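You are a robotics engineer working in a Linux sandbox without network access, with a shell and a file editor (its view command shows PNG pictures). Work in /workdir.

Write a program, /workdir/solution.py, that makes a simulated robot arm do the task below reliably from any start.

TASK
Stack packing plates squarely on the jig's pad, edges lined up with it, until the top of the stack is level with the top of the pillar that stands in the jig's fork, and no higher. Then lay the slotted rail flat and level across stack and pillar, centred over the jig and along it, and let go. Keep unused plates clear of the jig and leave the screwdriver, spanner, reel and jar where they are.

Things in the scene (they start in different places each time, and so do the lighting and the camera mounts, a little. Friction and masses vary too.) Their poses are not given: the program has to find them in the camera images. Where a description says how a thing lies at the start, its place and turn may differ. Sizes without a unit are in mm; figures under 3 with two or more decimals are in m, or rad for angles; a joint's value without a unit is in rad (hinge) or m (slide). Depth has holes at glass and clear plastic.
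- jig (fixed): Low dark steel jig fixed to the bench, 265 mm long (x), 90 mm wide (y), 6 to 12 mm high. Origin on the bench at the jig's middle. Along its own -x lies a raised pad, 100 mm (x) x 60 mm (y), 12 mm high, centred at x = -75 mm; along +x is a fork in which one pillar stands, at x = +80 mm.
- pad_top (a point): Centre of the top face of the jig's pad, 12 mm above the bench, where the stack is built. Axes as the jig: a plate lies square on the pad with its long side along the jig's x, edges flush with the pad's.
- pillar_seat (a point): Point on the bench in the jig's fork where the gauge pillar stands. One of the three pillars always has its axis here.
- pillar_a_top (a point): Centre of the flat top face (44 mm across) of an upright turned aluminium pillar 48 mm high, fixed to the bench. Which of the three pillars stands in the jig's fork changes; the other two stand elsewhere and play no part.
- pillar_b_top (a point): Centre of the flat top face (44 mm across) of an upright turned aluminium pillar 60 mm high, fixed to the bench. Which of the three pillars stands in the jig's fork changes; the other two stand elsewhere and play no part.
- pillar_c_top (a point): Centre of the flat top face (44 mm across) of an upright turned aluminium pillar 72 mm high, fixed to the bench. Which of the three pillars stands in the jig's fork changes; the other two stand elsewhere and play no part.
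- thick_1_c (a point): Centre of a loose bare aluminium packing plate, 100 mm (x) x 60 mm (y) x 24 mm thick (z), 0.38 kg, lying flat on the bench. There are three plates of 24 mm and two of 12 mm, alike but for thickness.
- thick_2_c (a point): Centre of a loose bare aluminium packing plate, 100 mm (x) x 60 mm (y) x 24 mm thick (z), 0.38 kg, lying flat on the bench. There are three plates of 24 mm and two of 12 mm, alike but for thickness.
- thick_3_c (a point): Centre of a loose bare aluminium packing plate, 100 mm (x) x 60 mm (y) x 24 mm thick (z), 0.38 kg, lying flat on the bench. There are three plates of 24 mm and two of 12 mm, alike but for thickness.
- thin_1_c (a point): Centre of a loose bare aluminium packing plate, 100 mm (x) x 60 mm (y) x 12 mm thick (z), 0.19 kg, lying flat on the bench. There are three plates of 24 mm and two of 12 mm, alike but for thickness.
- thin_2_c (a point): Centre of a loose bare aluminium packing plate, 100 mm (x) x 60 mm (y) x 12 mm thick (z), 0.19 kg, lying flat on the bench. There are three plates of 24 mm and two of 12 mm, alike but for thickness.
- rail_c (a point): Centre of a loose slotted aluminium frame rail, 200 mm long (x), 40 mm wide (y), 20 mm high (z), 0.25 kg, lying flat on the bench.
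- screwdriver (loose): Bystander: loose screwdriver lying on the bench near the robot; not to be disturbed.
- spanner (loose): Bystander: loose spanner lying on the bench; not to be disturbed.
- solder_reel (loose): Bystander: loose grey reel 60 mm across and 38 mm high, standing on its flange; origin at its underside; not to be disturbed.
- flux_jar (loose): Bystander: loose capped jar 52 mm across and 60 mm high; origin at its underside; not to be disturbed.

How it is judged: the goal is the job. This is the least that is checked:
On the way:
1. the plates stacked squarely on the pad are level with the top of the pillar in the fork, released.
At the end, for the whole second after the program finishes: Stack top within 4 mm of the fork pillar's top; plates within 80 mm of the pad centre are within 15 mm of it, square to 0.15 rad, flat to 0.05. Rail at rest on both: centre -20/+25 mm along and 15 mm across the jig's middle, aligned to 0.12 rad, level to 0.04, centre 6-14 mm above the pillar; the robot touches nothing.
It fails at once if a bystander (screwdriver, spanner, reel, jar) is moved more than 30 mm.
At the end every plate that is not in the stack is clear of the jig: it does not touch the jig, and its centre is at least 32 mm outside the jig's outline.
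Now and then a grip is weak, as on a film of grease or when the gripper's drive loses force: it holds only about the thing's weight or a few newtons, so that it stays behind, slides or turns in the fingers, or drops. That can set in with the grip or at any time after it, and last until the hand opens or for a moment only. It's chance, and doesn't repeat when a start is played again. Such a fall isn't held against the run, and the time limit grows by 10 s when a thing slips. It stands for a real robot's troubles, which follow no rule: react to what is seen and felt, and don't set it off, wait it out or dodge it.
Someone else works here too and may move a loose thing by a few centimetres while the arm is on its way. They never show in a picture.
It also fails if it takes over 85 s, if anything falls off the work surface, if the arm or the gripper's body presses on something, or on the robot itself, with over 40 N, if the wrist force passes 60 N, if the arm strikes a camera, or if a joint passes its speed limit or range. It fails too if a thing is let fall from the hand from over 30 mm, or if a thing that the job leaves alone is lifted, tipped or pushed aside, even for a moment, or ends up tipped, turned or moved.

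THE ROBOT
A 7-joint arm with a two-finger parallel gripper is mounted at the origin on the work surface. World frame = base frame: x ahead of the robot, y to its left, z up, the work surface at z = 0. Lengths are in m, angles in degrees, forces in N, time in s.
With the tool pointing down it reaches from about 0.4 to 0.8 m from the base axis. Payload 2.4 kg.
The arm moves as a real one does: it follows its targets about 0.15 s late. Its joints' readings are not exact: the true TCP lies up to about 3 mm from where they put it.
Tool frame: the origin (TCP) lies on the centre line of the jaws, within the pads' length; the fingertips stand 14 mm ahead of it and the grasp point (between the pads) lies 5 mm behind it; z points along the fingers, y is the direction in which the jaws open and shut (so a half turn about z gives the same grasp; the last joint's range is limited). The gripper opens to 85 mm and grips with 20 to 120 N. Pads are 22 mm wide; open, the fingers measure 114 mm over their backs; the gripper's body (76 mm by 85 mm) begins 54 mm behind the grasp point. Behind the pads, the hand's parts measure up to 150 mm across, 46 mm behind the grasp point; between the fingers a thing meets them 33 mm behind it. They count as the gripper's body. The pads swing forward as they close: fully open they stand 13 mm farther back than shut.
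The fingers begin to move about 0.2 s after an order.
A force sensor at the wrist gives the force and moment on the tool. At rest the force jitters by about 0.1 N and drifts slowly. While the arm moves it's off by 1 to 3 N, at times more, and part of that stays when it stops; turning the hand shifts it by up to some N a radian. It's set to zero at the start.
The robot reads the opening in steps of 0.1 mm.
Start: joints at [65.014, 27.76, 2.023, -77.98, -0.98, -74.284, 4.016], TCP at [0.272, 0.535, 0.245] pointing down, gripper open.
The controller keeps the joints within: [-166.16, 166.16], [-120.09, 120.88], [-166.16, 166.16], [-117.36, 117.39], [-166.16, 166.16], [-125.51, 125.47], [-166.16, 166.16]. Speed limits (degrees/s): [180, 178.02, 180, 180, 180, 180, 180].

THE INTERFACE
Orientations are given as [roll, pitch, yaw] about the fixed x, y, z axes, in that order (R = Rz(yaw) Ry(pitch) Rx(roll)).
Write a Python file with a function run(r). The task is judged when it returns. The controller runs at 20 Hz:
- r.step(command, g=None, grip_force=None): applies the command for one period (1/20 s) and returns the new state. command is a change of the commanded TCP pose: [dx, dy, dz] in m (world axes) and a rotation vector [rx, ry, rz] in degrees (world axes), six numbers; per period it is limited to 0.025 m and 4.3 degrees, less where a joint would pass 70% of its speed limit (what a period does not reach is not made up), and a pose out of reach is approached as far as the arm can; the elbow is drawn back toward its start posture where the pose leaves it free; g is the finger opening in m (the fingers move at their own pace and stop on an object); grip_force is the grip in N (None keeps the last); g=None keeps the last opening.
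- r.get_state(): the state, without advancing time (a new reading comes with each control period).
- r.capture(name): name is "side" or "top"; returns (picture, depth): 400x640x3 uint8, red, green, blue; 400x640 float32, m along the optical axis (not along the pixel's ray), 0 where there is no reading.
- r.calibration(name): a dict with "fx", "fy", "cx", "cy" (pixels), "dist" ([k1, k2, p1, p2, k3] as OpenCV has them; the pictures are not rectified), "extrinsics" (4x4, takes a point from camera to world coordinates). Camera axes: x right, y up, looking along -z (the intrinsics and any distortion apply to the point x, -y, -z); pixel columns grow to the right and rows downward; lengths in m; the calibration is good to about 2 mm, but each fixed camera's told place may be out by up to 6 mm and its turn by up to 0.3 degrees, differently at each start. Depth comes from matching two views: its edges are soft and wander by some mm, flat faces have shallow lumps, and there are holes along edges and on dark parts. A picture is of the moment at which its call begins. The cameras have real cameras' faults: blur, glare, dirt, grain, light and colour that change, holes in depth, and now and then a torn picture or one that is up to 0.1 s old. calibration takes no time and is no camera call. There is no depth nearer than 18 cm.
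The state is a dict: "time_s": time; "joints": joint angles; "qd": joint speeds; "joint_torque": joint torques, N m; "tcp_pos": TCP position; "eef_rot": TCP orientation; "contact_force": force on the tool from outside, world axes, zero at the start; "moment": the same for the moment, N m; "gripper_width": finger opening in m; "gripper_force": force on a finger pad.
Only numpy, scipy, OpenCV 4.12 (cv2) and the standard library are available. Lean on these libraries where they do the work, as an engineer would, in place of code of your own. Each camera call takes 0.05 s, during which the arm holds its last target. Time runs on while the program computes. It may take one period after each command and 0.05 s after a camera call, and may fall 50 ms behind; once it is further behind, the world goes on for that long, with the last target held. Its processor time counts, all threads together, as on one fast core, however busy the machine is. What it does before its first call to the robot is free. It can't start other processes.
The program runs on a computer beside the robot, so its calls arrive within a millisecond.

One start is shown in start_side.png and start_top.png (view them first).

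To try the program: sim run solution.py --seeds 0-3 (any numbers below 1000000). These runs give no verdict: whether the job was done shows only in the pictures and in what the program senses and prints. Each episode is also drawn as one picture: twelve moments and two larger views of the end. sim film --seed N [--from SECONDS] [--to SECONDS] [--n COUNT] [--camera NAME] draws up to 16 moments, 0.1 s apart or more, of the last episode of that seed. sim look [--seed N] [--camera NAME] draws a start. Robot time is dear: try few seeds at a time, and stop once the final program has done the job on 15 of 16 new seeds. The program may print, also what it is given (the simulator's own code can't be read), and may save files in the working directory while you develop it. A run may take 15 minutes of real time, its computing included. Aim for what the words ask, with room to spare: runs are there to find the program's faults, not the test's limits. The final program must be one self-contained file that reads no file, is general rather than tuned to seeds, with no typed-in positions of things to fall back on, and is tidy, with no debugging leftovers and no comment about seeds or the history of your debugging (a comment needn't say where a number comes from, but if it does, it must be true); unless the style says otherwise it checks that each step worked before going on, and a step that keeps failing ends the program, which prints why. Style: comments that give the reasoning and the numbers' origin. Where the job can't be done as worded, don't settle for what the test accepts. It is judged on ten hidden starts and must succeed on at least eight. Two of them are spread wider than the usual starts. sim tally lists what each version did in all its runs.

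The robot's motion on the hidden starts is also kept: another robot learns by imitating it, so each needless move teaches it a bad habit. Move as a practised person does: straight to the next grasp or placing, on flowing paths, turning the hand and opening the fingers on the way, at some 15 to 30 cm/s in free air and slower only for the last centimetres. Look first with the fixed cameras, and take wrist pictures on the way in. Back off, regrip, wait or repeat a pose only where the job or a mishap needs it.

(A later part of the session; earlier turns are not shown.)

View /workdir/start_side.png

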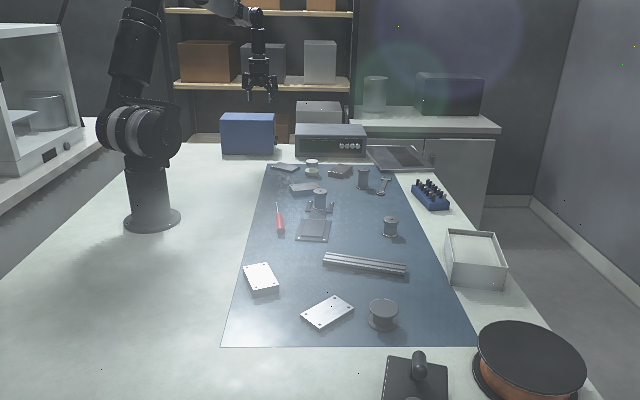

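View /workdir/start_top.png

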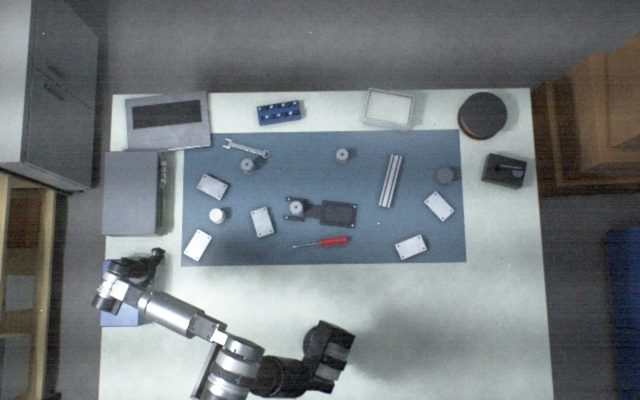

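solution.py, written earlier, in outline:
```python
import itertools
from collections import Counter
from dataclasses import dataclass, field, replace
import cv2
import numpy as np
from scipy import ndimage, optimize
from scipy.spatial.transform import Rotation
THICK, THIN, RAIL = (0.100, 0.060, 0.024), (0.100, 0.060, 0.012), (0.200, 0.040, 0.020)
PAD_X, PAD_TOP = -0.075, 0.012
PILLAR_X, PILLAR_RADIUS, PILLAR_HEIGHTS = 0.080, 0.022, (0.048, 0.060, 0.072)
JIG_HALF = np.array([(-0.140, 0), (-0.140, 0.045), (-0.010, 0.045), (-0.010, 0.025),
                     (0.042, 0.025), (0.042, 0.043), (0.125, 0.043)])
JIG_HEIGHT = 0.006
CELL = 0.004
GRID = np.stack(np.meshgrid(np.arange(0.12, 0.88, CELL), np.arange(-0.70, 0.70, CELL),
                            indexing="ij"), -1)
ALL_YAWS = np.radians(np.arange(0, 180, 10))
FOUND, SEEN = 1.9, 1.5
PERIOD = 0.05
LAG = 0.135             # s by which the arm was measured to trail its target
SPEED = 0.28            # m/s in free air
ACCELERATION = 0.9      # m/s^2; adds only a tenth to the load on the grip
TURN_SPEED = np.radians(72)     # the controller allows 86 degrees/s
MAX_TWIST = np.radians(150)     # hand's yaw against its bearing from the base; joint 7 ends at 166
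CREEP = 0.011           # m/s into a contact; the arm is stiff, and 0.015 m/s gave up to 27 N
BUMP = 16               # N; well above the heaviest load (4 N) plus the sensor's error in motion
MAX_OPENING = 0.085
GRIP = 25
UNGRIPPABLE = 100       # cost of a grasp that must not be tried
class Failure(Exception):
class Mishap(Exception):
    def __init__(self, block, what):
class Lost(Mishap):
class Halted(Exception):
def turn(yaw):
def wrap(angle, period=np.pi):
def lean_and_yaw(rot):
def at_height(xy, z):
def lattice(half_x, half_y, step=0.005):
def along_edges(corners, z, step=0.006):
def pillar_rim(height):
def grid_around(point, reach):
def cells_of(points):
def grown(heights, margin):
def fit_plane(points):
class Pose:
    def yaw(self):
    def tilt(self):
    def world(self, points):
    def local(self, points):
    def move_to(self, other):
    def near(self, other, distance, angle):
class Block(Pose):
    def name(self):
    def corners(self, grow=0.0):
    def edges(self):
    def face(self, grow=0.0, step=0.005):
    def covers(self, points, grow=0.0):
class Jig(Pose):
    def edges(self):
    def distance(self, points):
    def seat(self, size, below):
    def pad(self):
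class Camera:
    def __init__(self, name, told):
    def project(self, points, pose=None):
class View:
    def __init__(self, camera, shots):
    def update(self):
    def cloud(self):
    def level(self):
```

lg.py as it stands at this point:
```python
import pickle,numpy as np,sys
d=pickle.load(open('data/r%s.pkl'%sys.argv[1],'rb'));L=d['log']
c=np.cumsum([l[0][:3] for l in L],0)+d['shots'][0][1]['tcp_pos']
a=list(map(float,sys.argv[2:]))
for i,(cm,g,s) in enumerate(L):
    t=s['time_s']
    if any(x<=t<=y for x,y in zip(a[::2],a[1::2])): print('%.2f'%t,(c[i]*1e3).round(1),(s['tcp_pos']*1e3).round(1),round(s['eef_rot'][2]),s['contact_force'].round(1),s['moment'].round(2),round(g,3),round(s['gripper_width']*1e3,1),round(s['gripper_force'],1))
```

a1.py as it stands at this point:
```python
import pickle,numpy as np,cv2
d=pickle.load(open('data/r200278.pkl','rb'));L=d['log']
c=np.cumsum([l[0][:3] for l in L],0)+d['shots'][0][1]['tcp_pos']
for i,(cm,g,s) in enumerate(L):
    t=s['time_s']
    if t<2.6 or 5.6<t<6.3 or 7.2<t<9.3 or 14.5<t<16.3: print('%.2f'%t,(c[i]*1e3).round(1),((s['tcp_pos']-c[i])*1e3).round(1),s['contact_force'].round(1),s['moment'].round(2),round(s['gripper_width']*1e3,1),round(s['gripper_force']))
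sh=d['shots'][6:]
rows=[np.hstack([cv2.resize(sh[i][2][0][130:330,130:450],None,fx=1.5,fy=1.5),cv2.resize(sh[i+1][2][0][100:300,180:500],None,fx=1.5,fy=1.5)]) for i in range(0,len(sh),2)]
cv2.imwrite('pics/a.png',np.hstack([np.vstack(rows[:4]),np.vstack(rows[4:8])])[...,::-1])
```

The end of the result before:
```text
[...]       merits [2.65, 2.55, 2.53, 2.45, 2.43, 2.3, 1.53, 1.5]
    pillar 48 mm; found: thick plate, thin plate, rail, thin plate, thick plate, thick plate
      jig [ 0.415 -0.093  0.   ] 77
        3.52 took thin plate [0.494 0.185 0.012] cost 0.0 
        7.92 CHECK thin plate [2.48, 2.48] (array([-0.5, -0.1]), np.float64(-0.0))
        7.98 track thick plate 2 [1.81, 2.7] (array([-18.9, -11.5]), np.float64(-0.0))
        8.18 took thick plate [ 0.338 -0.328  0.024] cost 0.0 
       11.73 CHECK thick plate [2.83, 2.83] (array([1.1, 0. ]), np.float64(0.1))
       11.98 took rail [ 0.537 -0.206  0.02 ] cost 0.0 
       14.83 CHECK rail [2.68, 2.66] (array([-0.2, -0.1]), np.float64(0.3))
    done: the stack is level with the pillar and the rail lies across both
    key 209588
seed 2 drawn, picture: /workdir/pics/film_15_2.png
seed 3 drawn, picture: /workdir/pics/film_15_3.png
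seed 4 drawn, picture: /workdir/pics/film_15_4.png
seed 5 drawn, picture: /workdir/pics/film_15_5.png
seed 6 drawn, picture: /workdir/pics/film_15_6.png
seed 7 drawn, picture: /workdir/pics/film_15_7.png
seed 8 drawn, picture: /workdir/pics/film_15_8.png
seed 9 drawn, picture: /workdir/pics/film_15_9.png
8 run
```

```bash
cd /workdir; cat > off.py <<'E'
import pickle,numpy as np,cv2,io,contextlib,importlib
import solution as S
class Replay:
    def __init__(s,key): s.d=pickle.load(open('data/r%s.pkl'%key,'rb')); s.i=0
    def calibration(s,n): return s.d['cal'][n]
    def get_state(s): return s.d['shots'][0][1]
    def capture(s,n): o=s.d['shots'][s.i]; assert o[0]==n; s.i+=1; return o[2]
def load(key):
    r=Replay(key)
    with contextlib.redirect_stdout(io.StringIO()): j=S.Job(r)
    return j,r.d
def view(j,sh): return S.View(j.cameras[sh[0]=='side'],[sh[2]])
def crop(v,c,things=(),s=5,w=45,h=32):
    u0,v0=np.rint(v.camera.project(np.array(c))).astype(int)-(w,h)
    im=cv2.resize(v.picture[v0:v0+2*h,u0:u0+2*w,::-1].astype('u1'),None,fx=s,fy=s,interpolation=cv2.INTER_CUBIC)
    for t in things:
        for p in v.camera.project(t.world(t.edges()[0])): cv2.circle(im,tuple(np.rint(((p-(u0,v0)+.5)*s-.5)*16).astype(int)),12,(0,0,255),-1,cv2.LINE_AA,4)
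    return im
E
cat > a2.py <<'E'
from off import *
rows=[]
for k in ('200278','236342','196018'):
    j,d=load(k); vs=[view(j,s) for s in d['shots'][-2:]]
    seat=j.jig.seat(S.RAIL,j.jig.pillar-.012)
    v0=view(j,d['shots'][0]); rail=[b for b in j.loose if b.size==S.RAIL][0]
    for v in (v0,view(j,d['shots'][3])):
        P=rail.world(S.at_height(np.stack(np.meshgrid(np.linspace(-.08,.08,50),np.arange(-.026,.027,.002)),-1),0))
        print(cv2.remap(v.picture.mean(2),v.camera.project(P).astype('f4'),None,1).mean(1).round().astype(int))
    rows.append(np.hstack([crop(v,seat.pos,t) for v in vs for t in ([],[seat])]))
cv2.imwrite('pics/a.png',np.vstack(rows))
E
python3 a2.py
```

View /workdir/pics/a.png

```text
[111 120 142 174 201 206 184 155 146 168 201 222 228 229 227 216 189 157
 148 168 198 209 192 157 124 108 105]
[ 55  62  64  76 100 117 115 101  76  54  55  79 100 107 108 108 107  98
  76  57  60  82 101 104  98  90  86]
[ 69  71  89 118 142 149 136 113 102 115 139 157 165 166 164 154 134 110
 100 114 137 149 141 120  98  86  84]
[ 70  70  75  87  92  80  46  37  73  94  93  91  91  92  93  79  44  33
  70  92  91 123 157  98  55  53  36]
[140 149 173 207 235 241 227 200 182 196 224 241 246 247 246 242 223 191
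 173 188 217 232 219 180 138 111 106]
[169 176 186 194 187 161 134 127 150 181 201 206 206 201 183 155 130 130
 153 186 209 206 178 142 117 109 106]
```

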